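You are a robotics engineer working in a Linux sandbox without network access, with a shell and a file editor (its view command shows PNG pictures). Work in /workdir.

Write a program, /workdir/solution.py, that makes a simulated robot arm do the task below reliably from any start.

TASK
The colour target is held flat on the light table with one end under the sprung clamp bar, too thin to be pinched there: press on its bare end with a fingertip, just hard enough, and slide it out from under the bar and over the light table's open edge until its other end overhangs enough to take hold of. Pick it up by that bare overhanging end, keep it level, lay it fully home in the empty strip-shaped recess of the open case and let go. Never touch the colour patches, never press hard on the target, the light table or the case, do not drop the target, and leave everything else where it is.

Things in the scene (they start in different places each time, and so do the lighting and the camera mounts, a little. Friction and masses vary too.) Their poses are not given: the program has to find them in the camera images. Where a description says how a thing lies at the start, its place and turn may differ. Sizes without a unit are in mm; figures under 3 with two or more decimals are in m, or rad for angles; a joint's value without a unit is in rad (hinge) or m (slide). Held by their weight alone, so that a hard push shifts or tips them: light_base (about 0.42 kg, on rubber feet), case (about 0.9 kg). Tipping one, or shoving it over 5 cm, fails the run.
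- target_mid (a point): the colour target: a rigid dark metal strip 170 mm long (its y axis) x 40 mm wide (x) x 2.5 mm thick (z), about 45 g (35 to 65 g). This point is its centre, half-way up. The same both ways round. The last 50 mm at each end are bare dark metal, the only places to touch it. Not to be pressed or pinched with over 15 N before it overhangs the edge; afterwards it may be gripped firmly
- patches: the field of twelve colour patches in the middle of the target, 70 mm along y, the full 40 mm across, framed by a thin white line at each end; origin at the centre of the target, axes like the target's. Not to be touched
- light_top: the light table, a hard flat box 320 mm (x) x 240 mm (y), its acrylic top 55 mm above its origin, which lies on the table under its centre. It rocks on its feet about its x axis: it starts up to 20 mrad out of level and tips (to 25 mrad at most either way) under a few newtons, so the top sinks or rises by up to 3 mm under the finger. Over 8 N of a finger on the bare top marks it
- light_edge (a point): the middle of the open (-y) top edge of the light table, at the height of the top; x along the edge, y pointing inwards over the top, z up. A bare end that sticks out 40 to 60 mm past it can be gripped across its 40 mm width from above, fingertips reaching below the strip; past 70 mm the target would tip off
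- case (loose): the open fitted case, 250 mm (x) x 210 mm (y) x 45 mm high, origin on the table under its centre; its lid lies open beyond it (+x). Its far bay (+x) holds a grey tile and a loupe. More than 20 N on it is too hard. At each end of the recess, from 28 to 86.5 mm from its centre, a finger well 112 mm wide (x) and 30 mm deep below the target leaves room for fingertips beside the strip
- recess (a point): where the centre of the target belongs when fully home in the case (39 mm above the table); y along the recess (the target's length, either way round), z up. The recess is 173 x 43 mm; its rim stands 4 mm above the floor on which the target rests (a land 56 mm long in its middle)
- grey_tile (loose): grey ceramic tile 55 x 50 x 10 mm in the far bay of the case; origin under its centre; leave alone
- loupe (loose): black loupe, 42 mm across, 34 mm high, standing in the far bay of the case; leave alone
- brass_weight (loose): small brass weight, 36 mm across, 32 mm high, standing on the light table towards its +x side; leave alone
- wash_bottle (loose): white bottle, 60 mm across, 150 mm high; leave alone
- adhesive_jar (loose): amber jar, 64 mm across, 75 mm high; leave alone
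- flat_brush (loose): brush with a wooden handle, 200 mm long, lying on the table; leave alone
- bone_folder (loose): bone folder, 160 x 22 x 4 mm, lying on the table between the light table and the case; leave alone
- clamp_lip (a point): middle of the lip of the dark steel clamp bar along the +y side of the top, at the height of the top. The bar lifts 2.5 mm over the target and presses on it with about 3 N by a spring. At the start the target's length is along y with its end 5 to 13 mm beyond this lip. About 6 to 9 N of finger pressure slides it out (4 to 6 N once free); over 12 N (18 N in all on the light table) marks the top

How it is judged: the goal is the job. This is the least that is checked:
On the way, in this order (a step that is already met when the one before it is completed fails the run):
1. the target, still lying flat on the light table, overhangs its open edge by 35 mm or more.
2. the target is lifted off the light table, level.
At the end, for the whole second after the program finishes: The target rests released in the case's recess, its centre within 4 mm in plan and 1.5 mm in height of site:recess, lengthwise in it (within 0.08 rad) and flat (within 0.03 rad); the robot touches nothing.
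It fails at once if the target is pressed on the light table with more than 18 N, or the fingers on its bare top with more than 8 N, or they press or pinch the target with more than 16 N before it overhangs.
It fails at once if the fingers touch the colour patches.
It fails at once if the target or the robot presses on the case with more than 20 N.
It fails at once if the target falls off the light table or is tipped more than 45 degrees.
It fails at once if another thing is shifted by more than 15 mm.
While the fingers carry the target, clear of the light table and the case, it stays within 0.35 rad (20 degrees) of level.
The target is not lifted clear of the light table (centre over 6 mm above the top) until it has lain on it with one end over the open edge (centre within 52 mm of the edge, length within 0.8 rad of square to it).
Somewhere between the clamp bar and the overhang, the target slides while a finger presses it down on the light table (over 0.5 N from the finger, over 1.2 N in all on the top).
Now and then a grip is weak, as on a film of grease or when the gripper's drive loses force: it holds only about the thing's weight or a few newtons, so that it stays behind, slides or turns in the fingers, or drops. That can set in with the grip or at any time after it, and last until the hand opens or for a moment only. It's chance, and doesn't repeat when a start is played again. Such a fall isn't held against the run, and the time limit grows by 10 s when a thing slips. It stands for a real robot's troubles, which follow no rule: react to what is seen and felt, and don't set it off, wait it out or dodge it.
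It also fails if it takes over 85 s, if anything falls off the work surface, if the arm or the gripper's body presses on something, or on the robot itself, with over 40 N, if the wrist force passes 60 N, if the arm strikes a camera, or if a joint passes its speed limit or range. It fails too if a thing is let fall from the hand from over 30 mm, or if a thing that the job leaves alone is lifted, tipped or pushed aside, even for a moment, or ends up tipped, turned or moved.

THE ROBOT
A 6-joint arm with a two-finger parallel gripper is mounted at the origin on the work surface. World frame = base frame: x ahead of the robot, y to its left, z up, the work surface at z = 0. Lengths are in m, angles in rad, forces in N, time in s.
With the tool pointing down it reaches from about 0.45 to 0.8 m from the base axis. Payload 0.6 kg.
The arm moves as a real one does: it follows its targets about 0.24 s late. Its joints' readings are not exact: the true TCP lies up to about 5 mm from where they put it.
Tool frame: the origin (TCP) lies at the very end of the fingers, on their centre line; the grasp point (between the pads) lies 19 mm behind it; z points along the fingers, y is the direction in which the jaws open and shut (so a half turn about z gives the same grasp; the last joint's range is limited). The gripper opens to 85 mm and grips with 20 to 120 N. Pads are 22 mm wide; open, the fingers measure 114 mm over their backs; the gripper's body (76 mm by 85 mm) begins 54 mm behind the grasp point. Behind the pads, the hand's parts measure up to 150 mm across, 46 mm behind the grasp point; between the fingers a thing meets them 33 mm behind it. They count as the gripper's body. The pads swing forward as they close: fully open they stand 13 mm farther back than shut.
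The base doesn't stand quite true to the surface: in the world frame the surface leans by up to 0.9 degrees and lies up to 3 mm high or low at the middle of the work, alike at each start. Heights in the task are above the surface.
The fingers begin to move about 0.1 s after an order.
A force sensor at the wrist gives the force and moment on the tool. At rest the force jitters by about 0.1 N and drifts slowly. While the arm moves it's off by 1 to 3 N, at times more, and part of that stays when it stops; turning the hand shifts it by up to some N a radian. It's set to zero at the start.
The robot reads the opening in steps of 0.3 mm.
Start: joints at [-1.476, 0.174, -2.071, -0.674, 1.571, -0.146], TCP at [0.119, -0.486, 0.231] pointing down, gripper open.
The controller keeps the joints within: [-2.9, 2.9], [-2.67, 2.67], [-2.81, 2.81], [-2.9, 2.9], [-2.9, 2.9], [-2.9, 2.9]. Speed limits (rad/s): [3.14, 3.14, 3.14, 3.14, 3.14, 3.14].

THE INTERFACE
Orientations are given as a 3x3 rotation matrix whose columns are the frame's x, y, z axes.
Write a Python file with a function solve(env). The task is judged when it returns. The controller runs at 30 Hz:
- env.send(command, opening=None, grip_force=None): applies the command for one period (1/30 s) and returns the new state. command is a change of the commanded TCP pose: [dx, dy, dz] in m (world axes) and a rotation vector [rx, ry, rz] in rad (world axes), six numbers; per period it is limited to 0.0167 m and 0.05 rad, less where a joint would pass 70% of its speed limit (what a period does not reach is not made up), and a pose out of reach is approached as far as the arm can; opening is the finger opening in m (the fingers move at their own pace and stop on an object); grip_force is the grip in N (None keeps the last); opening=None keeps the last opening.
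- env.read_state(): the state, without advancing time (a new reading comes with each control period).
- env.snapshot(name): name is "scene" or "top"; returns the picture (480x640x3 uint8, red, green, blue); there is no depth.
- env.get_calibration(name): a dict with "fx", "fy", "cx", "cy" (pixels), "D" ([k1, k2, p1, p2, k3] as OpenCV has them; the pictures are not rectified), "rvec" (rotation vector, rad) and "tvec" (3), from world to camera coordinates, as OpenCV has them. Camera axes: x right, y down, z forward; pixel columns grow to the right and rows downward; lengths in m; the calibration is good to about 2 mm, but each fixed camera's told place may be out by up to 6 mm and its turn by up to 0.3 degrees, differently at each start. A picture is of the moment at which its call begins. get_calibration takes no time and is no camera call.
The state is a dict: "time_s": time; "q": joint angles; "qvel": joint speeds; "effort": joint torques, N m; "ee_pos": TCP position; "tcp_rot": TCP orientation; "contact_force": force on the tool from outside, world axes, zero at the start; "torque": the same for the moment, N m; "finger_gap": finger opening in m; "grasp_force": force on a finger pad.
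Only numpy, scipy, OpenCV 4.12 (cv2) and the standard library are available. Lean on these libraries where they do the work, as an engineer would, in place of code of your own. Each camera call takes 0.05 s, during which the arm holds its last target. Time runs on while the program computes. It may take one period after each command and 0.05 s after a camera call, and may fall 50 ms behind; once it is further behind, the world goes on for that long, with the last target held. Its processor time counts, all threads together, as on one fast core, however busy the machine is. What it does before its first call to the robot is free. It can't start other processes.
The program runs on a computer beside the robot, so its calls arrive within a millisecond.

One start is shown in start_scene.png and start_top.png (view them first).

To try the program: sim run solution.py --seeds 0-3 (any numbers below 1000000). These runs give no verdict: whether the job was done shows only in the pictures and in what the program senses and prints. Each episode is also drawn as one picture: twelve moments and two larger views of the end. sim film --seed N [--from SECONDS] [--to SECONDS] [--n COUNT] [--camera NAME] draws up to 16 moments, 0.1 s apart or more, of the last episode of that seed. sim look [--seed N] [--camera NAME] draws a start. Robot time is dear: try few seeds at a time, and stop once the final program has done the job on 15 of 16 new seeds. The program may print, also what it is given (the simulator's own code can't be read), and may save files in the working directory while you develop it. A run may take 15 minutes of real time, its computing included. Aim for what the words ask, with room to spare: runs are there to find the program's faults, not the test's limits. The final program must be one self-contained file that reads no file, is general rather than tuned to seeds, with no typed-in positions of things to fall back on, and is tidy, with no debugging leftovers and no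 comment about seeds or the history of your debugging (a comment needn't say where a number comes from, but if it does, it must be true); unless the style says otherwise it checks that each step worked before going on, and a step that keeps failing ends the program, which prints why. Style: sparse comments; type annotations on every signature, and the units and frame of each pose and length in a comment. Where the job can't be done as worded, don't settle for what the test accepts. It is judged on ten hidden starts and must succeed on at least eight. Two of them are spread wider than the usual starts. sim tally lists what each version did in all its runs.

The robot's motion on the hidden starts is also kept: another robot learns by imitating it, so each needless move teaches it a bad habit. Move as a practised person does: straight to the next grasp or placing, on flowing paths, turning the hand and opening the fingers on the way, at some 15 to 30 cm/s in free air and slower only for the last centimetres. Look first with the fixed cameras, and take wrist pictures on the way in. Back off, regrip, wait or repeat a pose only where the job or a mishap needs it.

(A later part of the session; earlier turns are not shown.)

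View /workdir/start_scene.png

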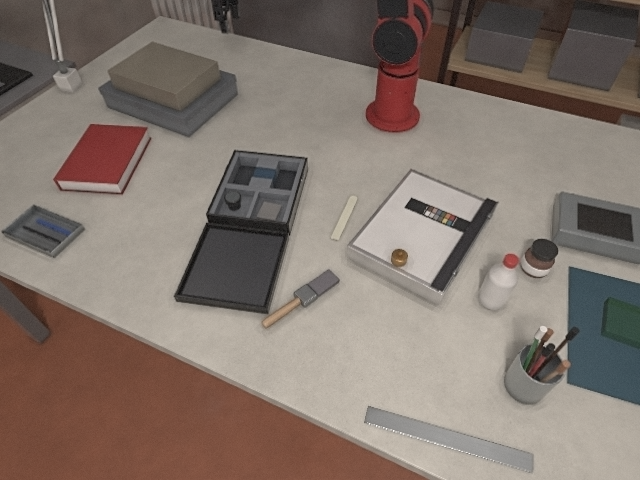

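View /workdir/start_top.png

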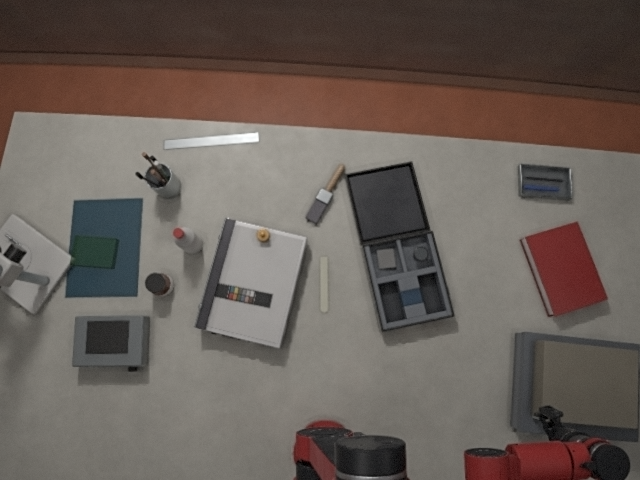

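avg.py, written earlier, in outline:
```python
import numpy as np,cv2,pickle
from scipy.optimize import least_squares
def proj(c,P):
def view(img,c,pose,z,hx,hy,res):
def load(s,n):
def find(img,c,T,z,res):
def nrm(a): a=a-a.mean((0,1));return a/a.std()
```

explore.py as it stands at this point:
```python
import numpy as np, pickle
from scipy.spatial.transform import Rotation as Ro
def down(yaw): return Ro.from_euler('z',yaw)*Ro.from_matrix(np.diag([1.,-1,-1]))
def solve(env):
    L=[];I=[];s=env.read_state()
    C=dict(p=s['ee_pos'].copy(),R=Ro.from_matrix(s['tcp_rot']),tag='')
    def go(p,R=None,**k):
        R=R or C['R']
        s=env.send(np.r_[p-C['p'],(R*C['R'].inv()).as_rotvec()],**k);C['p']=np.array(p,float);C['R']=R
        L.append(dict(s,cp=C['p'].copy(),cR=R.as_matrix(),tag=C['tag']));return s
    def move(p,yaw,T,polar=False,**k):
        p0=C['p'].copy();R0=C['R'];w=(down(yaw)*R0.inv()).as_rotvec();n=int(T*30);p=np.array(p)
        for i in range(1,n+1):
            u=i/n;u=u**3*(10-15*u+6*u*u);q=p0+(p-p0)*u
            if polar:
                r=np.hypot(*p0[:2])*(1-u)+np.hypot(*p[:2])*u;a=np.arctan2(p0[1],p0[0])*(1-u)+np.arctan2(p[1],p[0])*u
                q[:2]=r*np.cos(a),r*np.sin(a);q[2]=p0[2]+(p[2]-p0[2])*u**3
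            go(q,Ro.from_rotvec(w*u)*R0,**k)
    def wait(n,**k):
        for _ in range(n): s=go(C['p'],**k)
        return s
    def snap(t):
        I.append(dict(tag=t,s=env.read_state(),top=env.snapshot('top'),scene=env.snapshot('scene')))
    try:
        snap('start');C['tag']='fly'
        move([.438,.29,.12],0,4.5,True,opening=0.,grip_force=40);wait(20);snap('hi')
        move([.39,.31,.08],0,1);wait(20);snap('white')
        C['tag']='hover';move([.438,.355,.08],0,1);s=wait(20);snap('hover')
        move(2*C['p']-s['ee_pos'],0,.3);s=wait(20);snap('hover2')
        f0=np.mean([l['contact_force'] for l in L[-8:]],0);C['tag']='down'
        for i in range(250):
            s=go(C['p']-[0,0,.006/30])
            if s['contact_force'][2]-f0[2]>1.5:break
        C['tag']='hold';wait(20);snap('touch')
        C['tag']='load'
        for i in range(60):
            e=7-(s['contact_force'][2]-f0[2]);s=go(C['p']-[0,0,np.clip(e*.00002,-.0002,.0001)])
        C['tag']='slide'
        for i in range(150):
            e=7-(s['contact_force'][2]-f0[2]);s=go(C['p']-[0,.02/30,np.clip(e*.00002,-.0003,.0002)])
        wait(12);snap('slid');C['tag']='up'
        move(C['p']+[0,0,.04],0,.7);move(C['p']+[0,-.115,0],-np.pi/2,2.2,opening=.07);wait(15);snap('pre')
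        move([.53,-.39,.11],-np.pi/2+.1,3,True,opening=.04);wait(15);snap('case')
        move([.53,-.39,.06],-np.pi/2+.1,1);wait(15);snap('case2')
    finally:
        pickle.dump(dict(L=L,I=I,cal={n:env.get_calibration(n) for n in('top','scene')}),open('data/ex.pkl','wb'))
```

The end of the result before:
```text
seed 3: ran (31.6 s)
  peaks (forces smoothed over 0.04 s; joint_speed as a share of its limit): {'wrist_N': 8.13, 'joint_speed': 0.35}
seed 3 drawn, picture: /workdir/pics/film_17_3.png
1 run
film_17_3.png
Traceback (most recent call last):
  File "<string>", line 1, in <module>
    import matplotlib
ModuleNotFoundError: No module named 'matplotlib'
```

View /workdir/pics/film_17_3.png

```bash
cd /workdir; cat > show.py <<'E'
import pickle,numpy as np,cv2
from avg import proj
np.set_printoptions(precision=2,suppress=True,linewidth=200)
d=pickle.load(open('data/ex.pkl','rb'))
for n in('top','scene'):
    T=[]
    for im in d['I'][1:]:
        uv=proj(d['cal'][n],im['s']['ee_pos'])
        t=cv2.resize(cv2.getRectSubPix(im[n],(120,120),(round(float(uv[0])),round(float(uv[1])))),None,fx=4,fy=4,interpolation=cv2.INTER_CUBIC)
        cv2.circle(t,(240,240),3,(0,255,0),-1);cv2.putText(t,im['tag'],(5,20),0,.7,(255,255,0),2);T.append(t)
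    cv2.imwrite(f'z_{n}.png',np.vstack([np.hstack(T[i*3:i*3+3]) for i in range(3)])[...,::-1])
from scipy.spatial.transform import Rotation as Ro
for i,l in enumerate(d['L']):
    if i%(3 if l['tag'] in('hold','load','slide') else 8)==0: print(l['tag'],round(l['time_s'],2),l['ee_pos']*1e3,(l['ee_pos']-l['cp'])*1e3,l['contact_force'],l['torque']*10,1e3*Ro.from_matrix(l['tcp_rot']@l['cR'].T).as_rotvec().round(4),round(l['finger_gap']*1e3,1))
E
python3 show.py
```

View /workdir/z_top.png

View /workdir/z_scene.png

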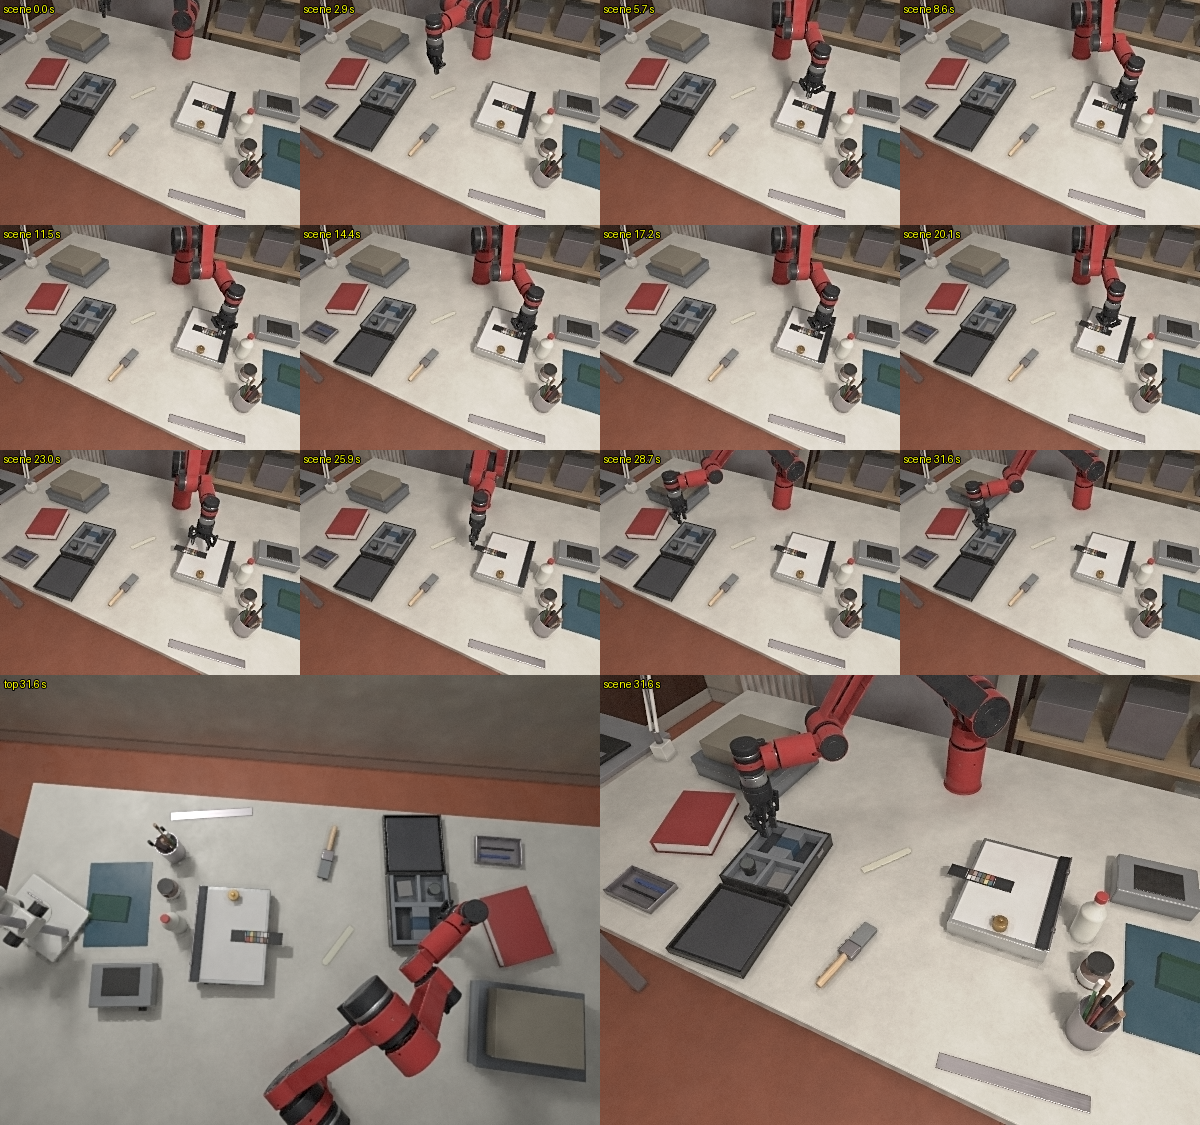

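```text
fly 0.13 [ 118.2  -480.69  226.23] [-0.01  0.01 -0.02] [-0.22 -0.04 -0.08] [-0.05  0.01 -0.04] [ 0.  0. -0.] 85.3
fly 0.4 [ 118.22 -480.71  226.25] [-2.47 -0.54  0.01] [-0.28  0.03 -0.13] [ 0.12  0.12 -0.1 ] [ 0.   0.1 -3.5] 59.2
fly 0.67 [ 123.04 -483.29  229.95] [-10.32  -6.05   3.71] [-0.08  0.24 -0.52] [ 0.06  0.16 -0.03] [-10.2  -0.9 -15.3] 17.6
fly 0.93 [ 138.72 -480.74  231.58] [-22.82 -11.31   5.35] [-0.52 -0.51 -0.34] [ 0.08  0.19 -0.05] [-14.3  -1.5 -33.8] 0.0
fly 1.2 [ 169.89 -471.85  231.33] [-36.92 -18.84   5.18] [-0.75 -0.59 -1.09] [ 0.02  0.27 -0.06] [-13.7  -2.2 -55.7] 0.0
fly 1.47 [ 217.43 -453.59  231.17] [-49.41 -30.61   5.43] [ 0.46 -0.67 -0.67] [-0.04  0.22 -0.07] [-13.2  -3.2 -78.1] 0.0
fly 1.73 [ 278.76 -421.04  230.63] [-56.72 -46.58   6.16] [ 2.2  -1.7   1.27] [-0.1   0.16 -0.01] [-12.6  -4.6 -98. ] 0.0
fly 2.0 [ 347.41 -369.63  229.11] [-56.14 -64.66   7.68] [-1.33  0.49  1.07] [-0.12  0.12 -0.05] [ -11.8   -6.2 -113.3] 0.0
fly 2.27 [ 414.22 -297.56  225.91] [-46.66 -81.25  10.37] [ 1.72  0.38 -0.5 ] [-0.07  0.03 -0.06] [ -10.9   -8.5 -122.7] 0.0
fly 2.53 [ 469.4  -207.17  220.  ] [-29.94 -91.92  14.07] [-1.37 -0.89  1.21] [ 0.04 -0.05 -0.07] [  -9.3  -11.7 -125.2] 0.0
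fly 2.8 [ 504.7  -105.46  209.85] [-10.85 -93.65  17.39] [-0.51 -0.89 -1.29] [ 0.17  0.09 -0.15] [  -7.   -13.3 -120.7] 0.0
fly 3.07 [517.94  -2.95 195.96] [  6.09 -86.49  19.94] [-2.72 -1.8   0.96] [0.26 0.14 0.02] [  -4.9  -14.4 -109.5] 0.0
fly 3.33 [512.12  90.27 179.4 ] [ 17.14 -72.58  20.86] [-0.07 -1.95 -0.72] [ 0.43  0.13 -0.09] [ -3.  -15.  -92.6] 0.0
fly 3.6 [494.36 166.8  162.19] [ 20.86 -55.27  19.65] [-2.77  0.54  0.36] [ 0.44  0.4  -0.03] [ -1.6 -15.2 -71.7] 0.0
fly 3.87 [473.04 223.19 146.79] [ 18.29 -37.73  16.5 ] [-2.26  1.2  -0.99] [ 0.45  0.46 -0.06] [ -0.6 -15.4 -48.8] 0.0
fly 4.13 [454.81 259.01 135.01] [ 11.86 -22.83  12.01] [-1.27  0.09 -1.29] [ 0.41  0.56 -0.04] [ -1.  -15.  -27.4] 0.0
fly 4.4 [443.65 277.18 128.1 ] [  5.22 -12.11   7.84] [-1.89 -0.09 -0.11] [ 0.33  0.54 -0.12] [ -1.7 -14.4 -11.1] 0.0
fly 4.67 [439.55 283.65 125.65] [ 1.55 -6.35  5.65] [-1.9   0.36 -0.44] [ 0.25  0.48 -0.03] [ -1.9 -14.5  -2.2] 0.0
fly 4.93 [438.78 284.77 125.2 ] [ 0.78 -5.23  5.2 ] [-2.21  0.24 -0.58] [ 0.27  0.4  -0.1 ] [ -2.  -14.4  -0.4] 0.0
fly 5.2 [438.6  284.97 125.1 ] [ 0.6  -5.03  5.1 ] [-2.03  0.05 -0.73] [0.27 0.45 0.04] [ -2.  -14.3   0. ] 0.0
fly 5.57 [438.5  285.05 125.02] [ 3.28 -6.1   7.33] [-1.83  0.25 -0.5 ] [0.2  0.44 0.03] [ -2.  -14.4   0. ] 0.0
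fly 5.83 [432.57 287.75 120.06] [ 15.58 -11.    17.57] [-1.51 -0.37 -0.55] [ 0.05  0.19 -0.03] [ -1.6 -15.2  -0.3] 0.0
fly 6.1 [413.53 295.78 103.9 ] [ 17.68 -11.78  19.03] [-1.58 -0.72 -0.37] [ 0.17  0.36 -0.04] [ -2.  -14.1   0.4] 0.0
fly 6.37 [395.98 302.94  89.33] [ 5.98 -7.06  9.33] [-2.46  0.85 -1.06] [ 0.37  0.61 -0.04] [ -2.4 -13.3   0.9] 0.0
fly 6.63 [391.51 304.84  85.82] [ 1.51 -5.16  5.82] [-1.47  0.83 -0.02] [ 0.25  0.44 -0.06] [ -1.8 -14.8   0.1] 0.0
fly 6.9 [390.8  304.98  85.27] [ 0.8  -5.02  5.27] [-2.06 -0.01 -0.47] [ 0.24  0.44 -0.06] [ -1.9 -14.6  -0.1] 0.0
hover 7.27 [390.58 305.01  85.08] [-0.35 -5.85  5.08] [-2.    0.03 -0.16] [ 0.27  0.4  -0.06] [ -2.  -14.3   0.1] 0.0
hover 7.53 [393.64 308.05  84.8 ] [-11.59 -16.23   4.8 ] [-0.95 -0.64 -0.67] [ 0.06  0.53 -0.02] [ -2.4 -13.7   0. ] 0.0
hover 7.8 [410.13 323.4   84.67] [-17.79 -22.16   4.67] [-2.76 -2.2   0.04] [ 0.16  0.46 -0.05] [ -2.3 -13.7   0.1] 0.0
hover 8.07 [429.49 341.61  84.38] [ -8.38 -13.27   4.38] [-1.4   0.08 -0.36] [ 0.35  0.3  -0.04] [ -2.4 -13.5   0.3] 0.0
hover 8.33 [437.09 348.75  84.67] [-0.91 -6.25  4.67] [-1.59 -0.23 -0.58] [ 0.29  0.33 -0.11] [ -2.4 -13.6   0.2] 0.0
hover 8.6 [438.29 349.79  84.97] [ 0.29 -5.21  4.97] [-2.03  0.02 -0.73] [ 0.2   0.48 -0.07] [ -2.2 -14.    0.1] 0.0
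hover 8.97 [438.51 349.98  85.04] [ 0.54 -5.4   5.42] [-1.99 -0.02 -0.91] [ 0.2   0.37 -0.01] [ -2.1 -14.2   0.1] 0.0
hover 9.23 [438.1  352.06  82.6 ] [ 0.56 -8.    7.62] [-2.08  0.13 -0.72] [ 0.26  0.4  -0.02] [ -2.7 -13.2   0. ] 0.0
hover 9.5 [438.   354.69  80.24] [ 0.46 -5.37  5.26] [-1.95 -0.42 -0.19] [ 0.21  0.36 -0.02] [ -2.3 -13.8   0.3] 0.0
hover 9.77 [438.09 355.01  80.09] [ 0.55 -5.05  5.11] [-1.87 -0.06 -0.1 ] [ 0.18  0.42 -0.05] [ -2.1 -14.2   0.1] 0.0
down 10.13 [438.12 355.08  79.99] [ 0.59 -4.98  6.01] [-2.33 -0.13 -0.03] [ 0.18  0.47 -0.08] [ -2.  -14.4   0.1] 0.0
down 10.4 [438.18 355.14  78.81] [ 0.64 -4.93  6.43] [-2.19 -0.03 -0.84] [ 0.24  0.44 -0.06] [ -2.  -14.4   0.1] 0.0
down 10.67 [438.31 355.22  77.35] [ 0.77 -4.85  6.58] [-2.11 -0.26 -0.71] [ 0.2   0.46 -0.03] [ -1.8 -14.7   0.1] 0.0
down 10.93 [438.41 355.27  75.85] [ 0.87 -4.8   6.68] [-1.98 -0.06 -0.1 ] [ 0.19  0.38 -0.04] [ -1.7 -14.9   0.1] 0.0
down 11.2 [438.15 355.12  74.04] [ 0.61 -4.94  6.46] [-1.84  0.33 -0.32] [ 0.29  0.45 -0.  ] [ -2.  -14.4   0.1] 0.0
down 11.47 [438.11 355.08  72.41] [ 0.57 -4.98  6.43] [-2.44  0.18 -0.85] [ 0.23  0.49 -0.08] [ -2.1 -14.3   0.1] 0.0
down 11.73 [438.1  355.08  70.8 ] [ 0.56 -4.98  6.43] [-2.11  0.12 -0.88] [ 0.24  0.47 -0.04] [ -2.1 -14.3   0.1] 0.0
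down 12.0 [438.09 355.07  69.19] [ 0.55 -4.99  6.41] [-1.69  0.29 -0.67] [ 0.2   0.34 -0.05] [ -2.1 -14.3   0.1] 0.0
down 12.27 [438.09 355.08  67.6 ] [ 0.55 -4.98  6.42] [-2.28  0.01 -0.29] [ 0.19  0.36 -0.04] [ -2.1 -14.3   0.1] 0.0
down 12.53 [438.09 355.08  66.  ] [ 0.55 -4.98  6.42] [-2.28  0.08 -0.44] [ 0.23  0.44 -0.  ] [ -2.1 -14.3   0.1] 0.0
down 12.8 [438.08 355.08  64.39] [ 0.54 -4.99  6.42] [-2.15 -0.07 -0.48] [ 0.25  0.41 -0.04] [ -2.1 -14.3   0.1] 0.0
down 13.07 [438.09 355.07  62.8 ] [ 0.55 -4.99  6.42] [-2.19  0.39 -0.84] [ 0.27  0.41 -0.06] [ -2.1 -14.3   0.1] 0.0
down 13.33 [438.16 355.49  61.57] [ 0.62 -4.58  6.79] [-3.62  0.22  2.14] [ 0.55  2.89 -0.12] [ -1.1 -14.9   0.5] -0.0
hold 13.43 [438.58 355.58  61.51] [ 1.04 -4.48  6.73] [-2.98 -0.59  3.99] [-0.9   3.55 -0.11] [ -0.6 -16.3   0.3] -0.0
hold 13.53 [438.84 355.71  61.45] [ 1.31 -4.36  6.67] [-3.76 -0.75  5.67] [-1.7   4.17 -0.07] [ -0.2 -17.2   0.3] -0.0
hold 13.63 [438.96 355.77  61.43] [ 1.42 -4.3   6.66] [-3.55 -0.52  6.39] [-2.09  4.17 -0.1 ] [  0.1 -17.7   0.3] -0.0
hold 13.73 [439.   355.79  61.43] [ 1.46 -4.27  6.65] [-3.77 -0.94  6.97] [-2.2   4.33 -0.08] [  0.2 -17.9   0.3] -0.0
hold 13.83 [439.04 355.8   61.42] [ 1.5  -4.26  6.64] [-3.61 -0.69  6.97] [-2.24  4.35 -0.01] [  0.2 -18.    0.3] -0.0
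hold 13.93 [439.05 355.81  61.43] [ 1.51 -4.25  6.65] [-3.81 -0.94  6.88] [-2.26  4.39 -0.01] [  0.2 -18.    0.3] -0.0
load 14.13 [439.04 355.81  61.42] [ 1.51 -4.25  6.73] [-3.81 -0.85  6.9 ] [-2.25  4.46 -0.14] [  0.2 -18.    0.3] -0.0
load 14.23 [439.04 355.81  61.41] [ 1.51 -4.25  6.71] [-3.79 -0.79  6.96] [-2.49  4.66 -0.14] [  0.2 -18.    0.3] 0.0
load 14.33 [439.09 355.83  61.42] [ 1.55 -4.23  6.69] [-3.89 -0.47  7.23] [-2.23  4.29 -0.07] [  0.3 -18.1   0.3] 0.0
load 14.43 [439.1  355.84  61.43] [ 1.56 -4.23  6.67] [-3.4  -0.62  7.15] [-2.21  4.18 -0.14] [  0.3 -18.2   0.3] -0.0
load 14.53 [439.09 355.84  61.42] [ 1.55 -4.23  6.64] [-3.83 -0.83  6.93] [-2.16  4.25 -0.05] [  0.3 -18.2   0.3] -0.0
load 14.63 [439.1  355.84  61.42] [ 1.56 -4.23  6.63] [-3.76 -0.79  7.1 ] [-2.19  4.25 -0.15] [  0.3 -18.2   0.3] -0.0
load 14.73 [439.09 355.83  61.42] [ 1.55 -4.23  6.6 ] [-3.76 -0.68  7.08] [-2.17  4.24 -0.11] [  0.3 -18.2   0.3] -0.0
load 14.83 [439.08 355.83  61.41] [ 1.54 -4.23  6.57] [-4.12 -0.73  6.99] [-2.23  4.24 -0.07] [  0.3 -18.1   0.3] -0.0
load 14.93 [439.09 355.83  61.42] [ 1.55 -4.23  6.56] [-3.76 -0.8   7.11] [-2.15  4.22 -0.1 ] [  0.3 -18.2   0.3] -0.0
load 15.03 [439.09 355.84  61.42] [ 1.55 -4.22  6.54] [-3.74 -0.7   6.79] [-2.19  4.28 -0.09] [  0.3 -18.2   0.3] -0.0
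load 15.13 [439.09 355.83  61.42] [ 1.55 -4.23  6.52] [-3.84 -0.62  6.93] [-2.15  4.24 -0.13] [  0.3 -18.1   0.3] -0.0
load 15.23 [439.09 355.84  61.42] [ 1.55 -4.23  6.5 ] [-3.88 -0.98  6.67] [-2.18  4.26 -0.07] [  0.3 -18.2   0.3] -0.0
load 15.33 [439.09 355.84  61.42] [ 1.56 -4.22  6.49] [-3.65 -0.79  6.86] [-2.21  4.27 -0.07] [  0.3 -18.2   0.3] -0.0
load 15.43 [439.1  355.83  61.42] [ 1.56 -4.23  6.47] [-3.7  -0.76  6.97] [-2.17  4.22 -0.06] [  0.3 -18.2   0.3] -0.0
load 15.53 [439.09 355.84  61.42] [ 1.55 -4.22  6.44] [-3.79 -0.89  6.89] [-2.22  4.24 -0.13] [  0.3 -18.2   0.3] -0.0
load 15.63 [439.09 355.84  61.42] [ 1.55 -4.23  6.42] [-3.81 -0.76  7.14] [-2.19  4.2  -0.07] [  0.3 -18.2   0.3] -0.0
load 15.73 [439.09 355.84  61.42] [ 1.55 -4.22  6.4 ] [-3.77 -0.88  6.88] [-2.2   4.27 -0.08] [  0.3 -18.2   0.3] -0.0
load 15.83 [439.09 355.83  61.42] [ 1.55 -4.23  6.37] [-3.56 -0.95  6.88] [-2.22  4.23 -0.01] [  0.3 -18.2   0.3] -0.0
load 15.93 [439.09 355.83  61.42] [ 1.55 -4.23  6.35] [-4.02 -0.79  7.22] [-2.16  4.26 -0.05] [  0.3 -18.2   0.3] -0.0
load 16.03 [439.09 355.83  61.41] [ 1.55 -4.23  6.33] [-3.9  -0.71  7.03] [-2.16  4.23 -0.05] [  0.3 -18.1   0.3] -0.0
slide 16.13 [439.09 355.83  61.41] [ 1.55 -3.56  6.31] [-3.55 -0.83  7.09] [-2.22  4.24 -0.09] [  0.3 -18.2   0.3] -0.0
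slide 16.23 [439.1  355.83  61.43] [ 1.56 -1.56  6.3 ] [-3.45 -0.87  7.14] [-2.12  4.1  -0.09] [  0.3 -18.2   0.3] -0.0
slide 16.33 [439.03 355.73  61.45] [1.49 0.34 6.3 ] [-1.82  1.47  5.77] [ 2.9   0.7  -0.11] [  1.3 -18.2   0.6] -0.0
slide 16.43 [438.89 354.85  61.5 ] [1.36 1.45 6.43] [-2.59  2.72  5.63] [ 5.12  0.4  -0.21] [  2.2 -18.1   1.2] -0.0
slide 16.53 [438.88 353.2   61.54] [1.34 1.81 6.54] [-2.2   2.55  5.3 ] [ 5.22  0.58 -0.08] [  2.4 -18.2   1.4] -0.0
slide 16.63 [438.94 351.39  61.59] [1.4  1.99 6.67] [-2.66  2.72  5.96] [ 5.34  0.68 -0.06] [  2.6 -18.4   1.4] -0.0
slide 16.73 [439.1  349.32  61.62] [1.56 1.93 6.73] [-2.19  1.32  6.28] [2.98 0.96 0.02] [  2.2 -19.    1.4] -0.0
slide 16.83 [439.36 347.15  61.68] [1.83 1.75 6.8 ] [-1.55  2.08  5.84] [3.13 0.31 0.03] [  2.2 -19.3   0.9] -0.0
slide 16.93 [439.4  345.23  61.73] [1.86 1.83 6.88] [-2.09  2.65  7.08] [3.2  0.6  0.01] [  2.4 -19.5   1. ] -0.0
slide 17.03 [439.49 343.27  61.79] [1.95 1.87 6.91] [-1.81  2.01  7.51] [3.33 0.52 0.01] [  2.5 -19.8   1. ] -0.0
slide 17.13 [439.55 341.3   61.85] [2.01 1.9  6.93] [-1.75  1.98  6.83] [3.27 0.43 0.03] [  2.5 -20.    1. ] -0.0
slide 17.23 [439.6  339.31  61.91] [2.06 1.91 6.98] [-1.31  1.53  6.89] [3.35 0.43 0.02] [  2.5 -20.1   1. ] -0.0
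slide 17.33 [439.64 337.32  61.96] [2.1  1.92 7.03] [-1.87  1.45  6.96] [ 3.38  0.47 -0.02] [  2.6 -20.2   1. ] -0.0
slide 17.43 [439.69 335.32  62.01] [2.15 1.93 7.06] [-2.37  1.73  7.07] [ 3.39  0.57 -0.04] [  2.6 -20.3   1. ] -0.0
slide 17.53 [439.74 333.35  62.08] [2.2  1.95 7.11] [-2.11  1.43  6.77] [ 3.47  0.51 -0.04] [  2.6 -20.5   1. ] -0.0
slide 17.63 [439.78 331.36  62.13] [2.25 1.96 7.14] [-1.58  1.44  7.4 ] [ 3.45  0.49 -0.1 ] [  2.6 -20.6   1. ] -0.0
slide 17.73 [439.83 329.36  62.19] [2.29 1.97 7.14] [-1.41  2.11  7.42] [3.47 0.44 0.06] [  2.6 -20.8   1. ] -0.0
slide 17.83 [439.86 327.36  62.24] [2.33 1.97 7.13] [-2.01  2.45  7.53] [ 3.49  0.46 -0.  ] [  2.6 -20.9   1. ] -0.0
slide 17.93 [439.89 325.36  62.3 ] [2.35 1.96 7.15] [-1.63  2.01  7.42] [3.5  0.41 0.01] [  2.6 -20.9   1. ] -0.0
slide 18.03 [439.91 323.35  62.35] [2.37 1.96 7.15] [-2.01  1.19  7.88] [ 3.47  0.5  -0.09] [  2.6 -21.    1. ] -0.0
slide 18.13 [439.94 321.34  62.41] [2.4  1.94 7.15] [-1.59  0.95  7.92] [ 3.43  0.39 -0.  ] [  2.5 -21.    1. ] -0.0
slide 18.23 [439.94 319.35  62.47] [2.4  1.95 7.14] [-1.25  1.36  7.72] [ 3.41  0.36 -0.04] [  2.6 -21.    1. ] -0.0
slide 18.33 [439.95 317.33  62.53] [2.42 1.94 7.14] [-1.52  2.36  8.09] [ 3.39  0.36 -0.03] [  2.5 -21.    1. ] -0.0
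slide 18.43 [439.96 315.33  62.59] [2.42 1.93 7.13] [-1.81  1.65  7.74] [ 3.38  0.45 -0.06] [  2.5 -21.1   1. ] -0.0
slide 18.53 [439.97 313.31  62.65] [2.44 1.92 7.14] [-1.13  1.71  7.31] [3.42 0.46 0.02] [  2.5 -21.1   1. ] -0.0
slide 18.63 [439.99 311.3   62.7 ] [2.45 1.91 7.15] [-1.66  1.84  7.39] [ 3.46  0.44 -0.03] [  2.5 -21.1   1. ] -0.0
slide 18.73 [440.   309.3   62.76] [2.47 1.91 7.18] [-1.58  2.24  7.08] [ 3.4   0.43 -0.02] [  2.4 -21.1   1. ] -0.0
slide 18.83 [440.02 307.3   62.81] [2.48 1.91 7.19] [-1.39  1.6   7.47] [3.48 0.45 0.  ] [  2.5 -21.1   1. ] -0.0
slide 18.93 [440.05 305.31  62.87] [2.51 1.91 7.2 ] [-1.86  1.46  7.67] [ 3.46  0.46 -0.02] [  2.5 -21.2   1. ] -0.0
slide 19.03 [440.07 303.31  62.93] [2.53 1.91 7.2 ] [-2.03  1.6   7.83] [3.42 0.44 0.01] [  2.5 -21.3   1. ] -0.0
slide 19.13 [440.09 301.3   62.99] [2.55 1.91 7.21] [-1.9   2.01  7.08] [3.44 0.47 0.01] [  2.5 -21.3   1. ] -0.0
slide 19.23 [440.1  299.3   63.05] [2.56 1.9  7.24] [-2.34  1.26  7.45] [ 3.47  0.42 -0.07] [  2.4 -21.3   1. ] -0.0
slide 19.33 [440.13 297.3   63.1 ] [2.59 1.9  7.23] [-2.02  1.49  7.66] [ 3.39  0.39 -0.07] [  2.4 -21.4   1. ] -0.0
slide 19.43 [440.15 295.3   63.15] [2.61 1.9  7.23] [-2.09  1.44  7.81] [3.41 0.46 0.04] [  2.4 -21.4   1. ] -0.0
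slide 19.53 [440.16 293.3   63.22] [2.63 1.9  7.25] [-1.49  1.44  7.52] [3.37 0.49 0.01] [  2.4 -21.5   1. ] -0.0
slide 19.63 [440.18 291.29  63.28] [2.64 1.89 7.26] [-1.5   1.63  7.53] [ 3.46  0.48 -0.04] [  2.4 -21.5   1. ] -0.0
slide 19.73 [440.2  289.28  63.33] [2.66 1.89 7.25] [-1.74  1.75  7.95] [ 3.49  0.42 -0.02] [  2.4 -21.5   1. ] -0.0
slide 19.83 [440.22 287.27  63.39] [2.68 1.88 7.24] [-1.12  1.32  7.54] [ 3.46  0.42 -0.02] [  2.4 -21.6   1. ] -0.0
slide 19.93 [440.22 285.27  63.45] [2.69 1.87 7.23] [-2.56  2.01  7.98] [3.49 0.39 0.03] [  2.3 -21.6   1. ] -0.0
slide 20.03 [440.23 283.26  63.5 ] [2.69 1.86 7.2 ] [-2.44  2.08  7.7 ] [3.45 0.48 0.04] [  2.3 -21.6   1. ] -0.0
slide 20.13 [440.24 281.23  63.56] [2.7  1.84 7.23] [-2.02  1.48  7.08] [3.4  0.46 0.03] [  2.3 -21.6   1. ] -0.0
slide 20.23 [440.25 279.23  63.63] [2.71 1.83 7.27] [-2.49  1.82  7.5 ] [3.4  0.49 0.05] [  2.2 -21.6   1. ] -0.0
slide 20.33 [440.26 277.23  63.67] [2.72 1.84 7.29] [-2.65  2.    7.25] [ 3.42  0.5  -0.01] [  2.3 -21.6   1. ] -0.0
slide 20.43 [440.27 275.2   63.7 ] [2.73 1.8  7.28] [-1.99  1.56  7.04] [3.38 0.48 0.04] [  2.2 -21.6   1. ] -0.0
slide 20.53 [440.22 273.11  63.64] [2.68 1.72 7.2 ] [-1.73  1.42  7.12] [ 3.12  0.33 -0.01] [  1.9 -21.4   1. ] -0.0
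slide 20.63 [440.13 271.    63.53] [2.59 1.61 7.07] [-1.58  1.51  6.11] [2.95 0.22 0.  ] [  1.6 -21.1   0.9] -0.0
slide 20.73 [440.01 268.87  63.38] [2.47 1.47 6.94] [-2.82  1.03  6.3 ] [2.73 0.32 0.01] [  1.3 -20.6   0.8] -0.0
slide 20.83 [439.9  266.75  63.24] [2.36 1.36 6.85] [-1.65  0.98  5.67] [2.64 0.34 0.02] [  1.  -20.2   0.8] -0.0
slide 20.93 [439.79 264.65  63.09] [2.26 1.26 6.75] [-1.14  1.11  6.05] [2.47 0.33 0.06] [  0.7 -19.9   0.7] -0.0
slide 21.03 [439.69 262.57  62.92] [2.15 1.17 6.64] [-1.71  1.33  5.22] [2.36 0.32 0.05] [  0.4 -19.5   0.7] -0.0
slide 21.13 [439.6  260.48  62.75] [2.06 0.42 6.55] [-1.54  1.2   5.06] [ 2.2   0.43 -0.1 ] [  0.2 -19.2   0.7] -0.0
slide 21.23 [439.58 258.54  62.64] [ 2.04 -1.52  6.44] [-1.76  1.11  4.9 ] [ 2.04  0.47 -0.01] [  0.  -19.1   0.5] -0.0
slide 21.33 [439.61 257.44  62.62] [ 2.08 -2.63  6.42] [-2.03  0.81  4.73] [ 2.12  0.44 -0.01] [  0.  -19.1   0.5] -0.0
slide 21.43 [439.61 256.9   62.6 ] [ 2.07 -3.16  6.4 ] [-1.72  0.98  4.92] [ 2.17  0.42 -0.03] [  0.  -19.1   0.5] -0.0
up 21.8 [439.5  256.37  62.66] [ 1.96 -3.69  0.67] [-1.26  0.21  3.11] [ 1.54 -0.36 -0.03] [ -0.3 -19.    0.6] -0.0
up 22.07 [437.16 254.71  71.85] [ -0.38  -5.36 -15.95] [-1.42  0.62 -1.56] [ 0.16  0.35 -0.06] [ -3.6 -11.8   0.1] 0.0
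up 22.33 [438.   255.06  94.16] [ 0.46 -4.99 -2.04] [-3.61  1.05  0.42] [ 0.17  0.43 -0.04] [ -2.  -15.    0.2] 0.0
up 22.6 [437.77 254.69 100.07] [ 0.23 -3.02  3.87] [-2.01 -0.27 -0.03] [ 0.18  0.46 -0.07] [ -2.7 -13.5  28.9] 28.4
up 22.87 [437.99 250.96 100.9 ] [0.45 3.74 4.7 ] [-2.21  0.4  -1.37] [0.28 0.43 0.01] [ -3.5 -12.7 117.1] 67.7
up 23.13 [438.03 239.04 101.05] [ 0.49 11.35  4.85] [-1.23  0.42 -0.  ] [ 0.35  0.35 -0.02] [ -5.9 -11.6 219.8] 70.0
up 23.4 [438.21 218.8  101.17] [ 0.67 16.24  4.97] [-0.15 -0.57 -0.14] [ 0.36  0.27 -0.02] [ -9.3  -9.3 287.1] 70.0
up 23.67 [438.39 193.92 101.3 ] [ 0.85 16.49  5.1 ] [-0.35 -0.53 -0.55] [ 0.34  0.14 -0.07] [-12.1  -5.6 291.7] 70.0
up 23.93 [438.48 169.91 101.4 ] [ 0.94 12.    5.2 ] [0.71 0.73 0.8 ] [0.25 0.03 0.02] [-13.3  -1.9 231.7] 70.0
up 24.2 [438.49 151.92 101.47] [0.95 4.51 5.27] [ 0.74 -0.38 -0.69] [ 0.19 -0.   -0.04] [-13.7   0.7 130.3] 70.0
up 24.47 [438.47 142.68 101.51] [ 0.93 -2.39  5.31] [-0.26 -0.83 -0.06] [ 0.1  -0.11  0.01] [-13.8   1.6  36.6] 70.0
up 24.73 [438.15 140.5  101.32] [ 0.61 -4.56  5.12] [ 0.19 -0.65 -0.51] [ 0.24 -0.09  0.02] [-13.9   2.    4.8] 70.0
up 25.0 [438.07 140.19 101.25] [ 0.53 -4.87  5.05] [-0.   -0.3  -0.56] [ 0.35 -0.02  0.02] [-14.1   2.1   0.7] 70.0
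up 25.37 [438.13 139.92 101.25] [-1.39 -2.95  5.05] [ 0.49 -0.16 -0.19] [ 0.36 -0.06 -0.03] [-14.2   2.1  -0.8] 46.9
up 25.63 [442.13 135.7  101.83] [-8.91  6.11  5.63] [ 0.56 -0.75 -0.19] [0.36 0.12 0.06] [-14.    0.6  -2.7] 40.1
up 25.9 [455.88 119.29 101.28] [-19.06  21.13   5.06] [ 0.32 -0.85  0.26] [ 0.47  0.16 -0.01] [-14.2   1.9  -6.1] 40.1
up 26.17 [481.18  84.49 101.06] [-25.89  40.08   4.66] [1.69 0.28 0.32] [0.51 0.03 0.03] [-14.2   2.3  -9.8] 40.1
up 26.43 [513.    27.79 100.95] [-25.21  59.32   3.88] [ 1.61 -0.01 -0.03] [ 0.6  -0.13 -0.01] [-14.1   2.8 -12.6] 40.1
up 26.7 [542.22 -50.02 101.25] [-16.2   72.86   2.6 ] [0.5  0.35 0.51] [ 0.37 -0.11 -0.03] [-13.9   3.5 -14.1] 40.1
up 26.97 [ 559.58 -141.37  102.44] [-3.1  75.13  1.08] [ 0.12 -0.37 -1.22] [ 0.28 -0.32  0.02] [-13.7   4.4 -14.1] 40.1
up 27.23 [ 561.3  -232.75  104.64] [ 7.28 64.5  -0.07] [ 0.24  0.76 -1.92] [ 0.06 -0.22  0.  ] [-13.4   5.2 -12.6] 40.1
up 27.5 [ 551.45 -309.5   107.4 ] [10.26 44.37 -0.34] [ 0.43 -1.13 -2.64] [-0.1  -0.1   0.02] [-12.6   5.7  -9.9] 40.1
up 27.77 [ 539.07 -361.65  110.14] [ 6.65 21.17  0.61] [-1.27 -2.59 -0.24] [-0.08  0.07  0.05] [-11.8   5.3  -6.3] 40.1
up 28.03 [ 532.76 -387.02  113.84] [2.74 2.92 3.84] [-0.38 -0.17 -1.22] [ 0.09  0.03 -0.01] [-13.7   1.8  -1.5] 40.1
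up 28.3 [ 530.97 -393.57  114.79] [ 0.97 -3.57  4.79] [-0.06 -0.41 -0.63] [ 0.15 -0.07  0.03] [-14.1   0.9   0.5] 40.1
up 28.57 [ 530.67 -394.64  115.  ] [ 0.67 -4.64  5.  ] [ 0.43 -0.13 -0.85] [ 0.24 -0.02  0.06] [-14.3   0.7   0.5] 40.1
up 28.93 [ 530.53 -394.93  114.8 ] [ 0.53 -4.93  9.14] [ 0.17 -0.29 -0.73] [ 0.26 -0.06  0.05] [-14.2   0.8   0.2] 40.1
up 29.2 [ 531.12 -395.52  107.47] [ 1.12 -5.52 22.47] [-0.37 -0.81 -0.96] [ 0.22 -0.08  0.03] [-15.6  -0.8   0.1] 40.1
up 29.47 [ 530.53 -394.99   85.72] [ 0.53 -4.99 21.39] [-0.22  0.22 -0.98] [ 0.28 -0.09 -0.02] [-13.8   1.2   0.1] 40.1
up 29.73 [ 530.4  -394.87   69.17] [ 0.4  -4.87  9.17] [ 0.14  0.1  -0.74] [ 0.22 -0.1  -0.04] [-13.6   1.4   0.1] 40.1
up 30.0 [ 530.7  -395.15   65.93] [ 0.7  -5.15  5.93] [ 0.32 -0.61 -0.05] [ 0.22 -0.1   0.07] [-14.8   0.1   0.1] 40.1
```

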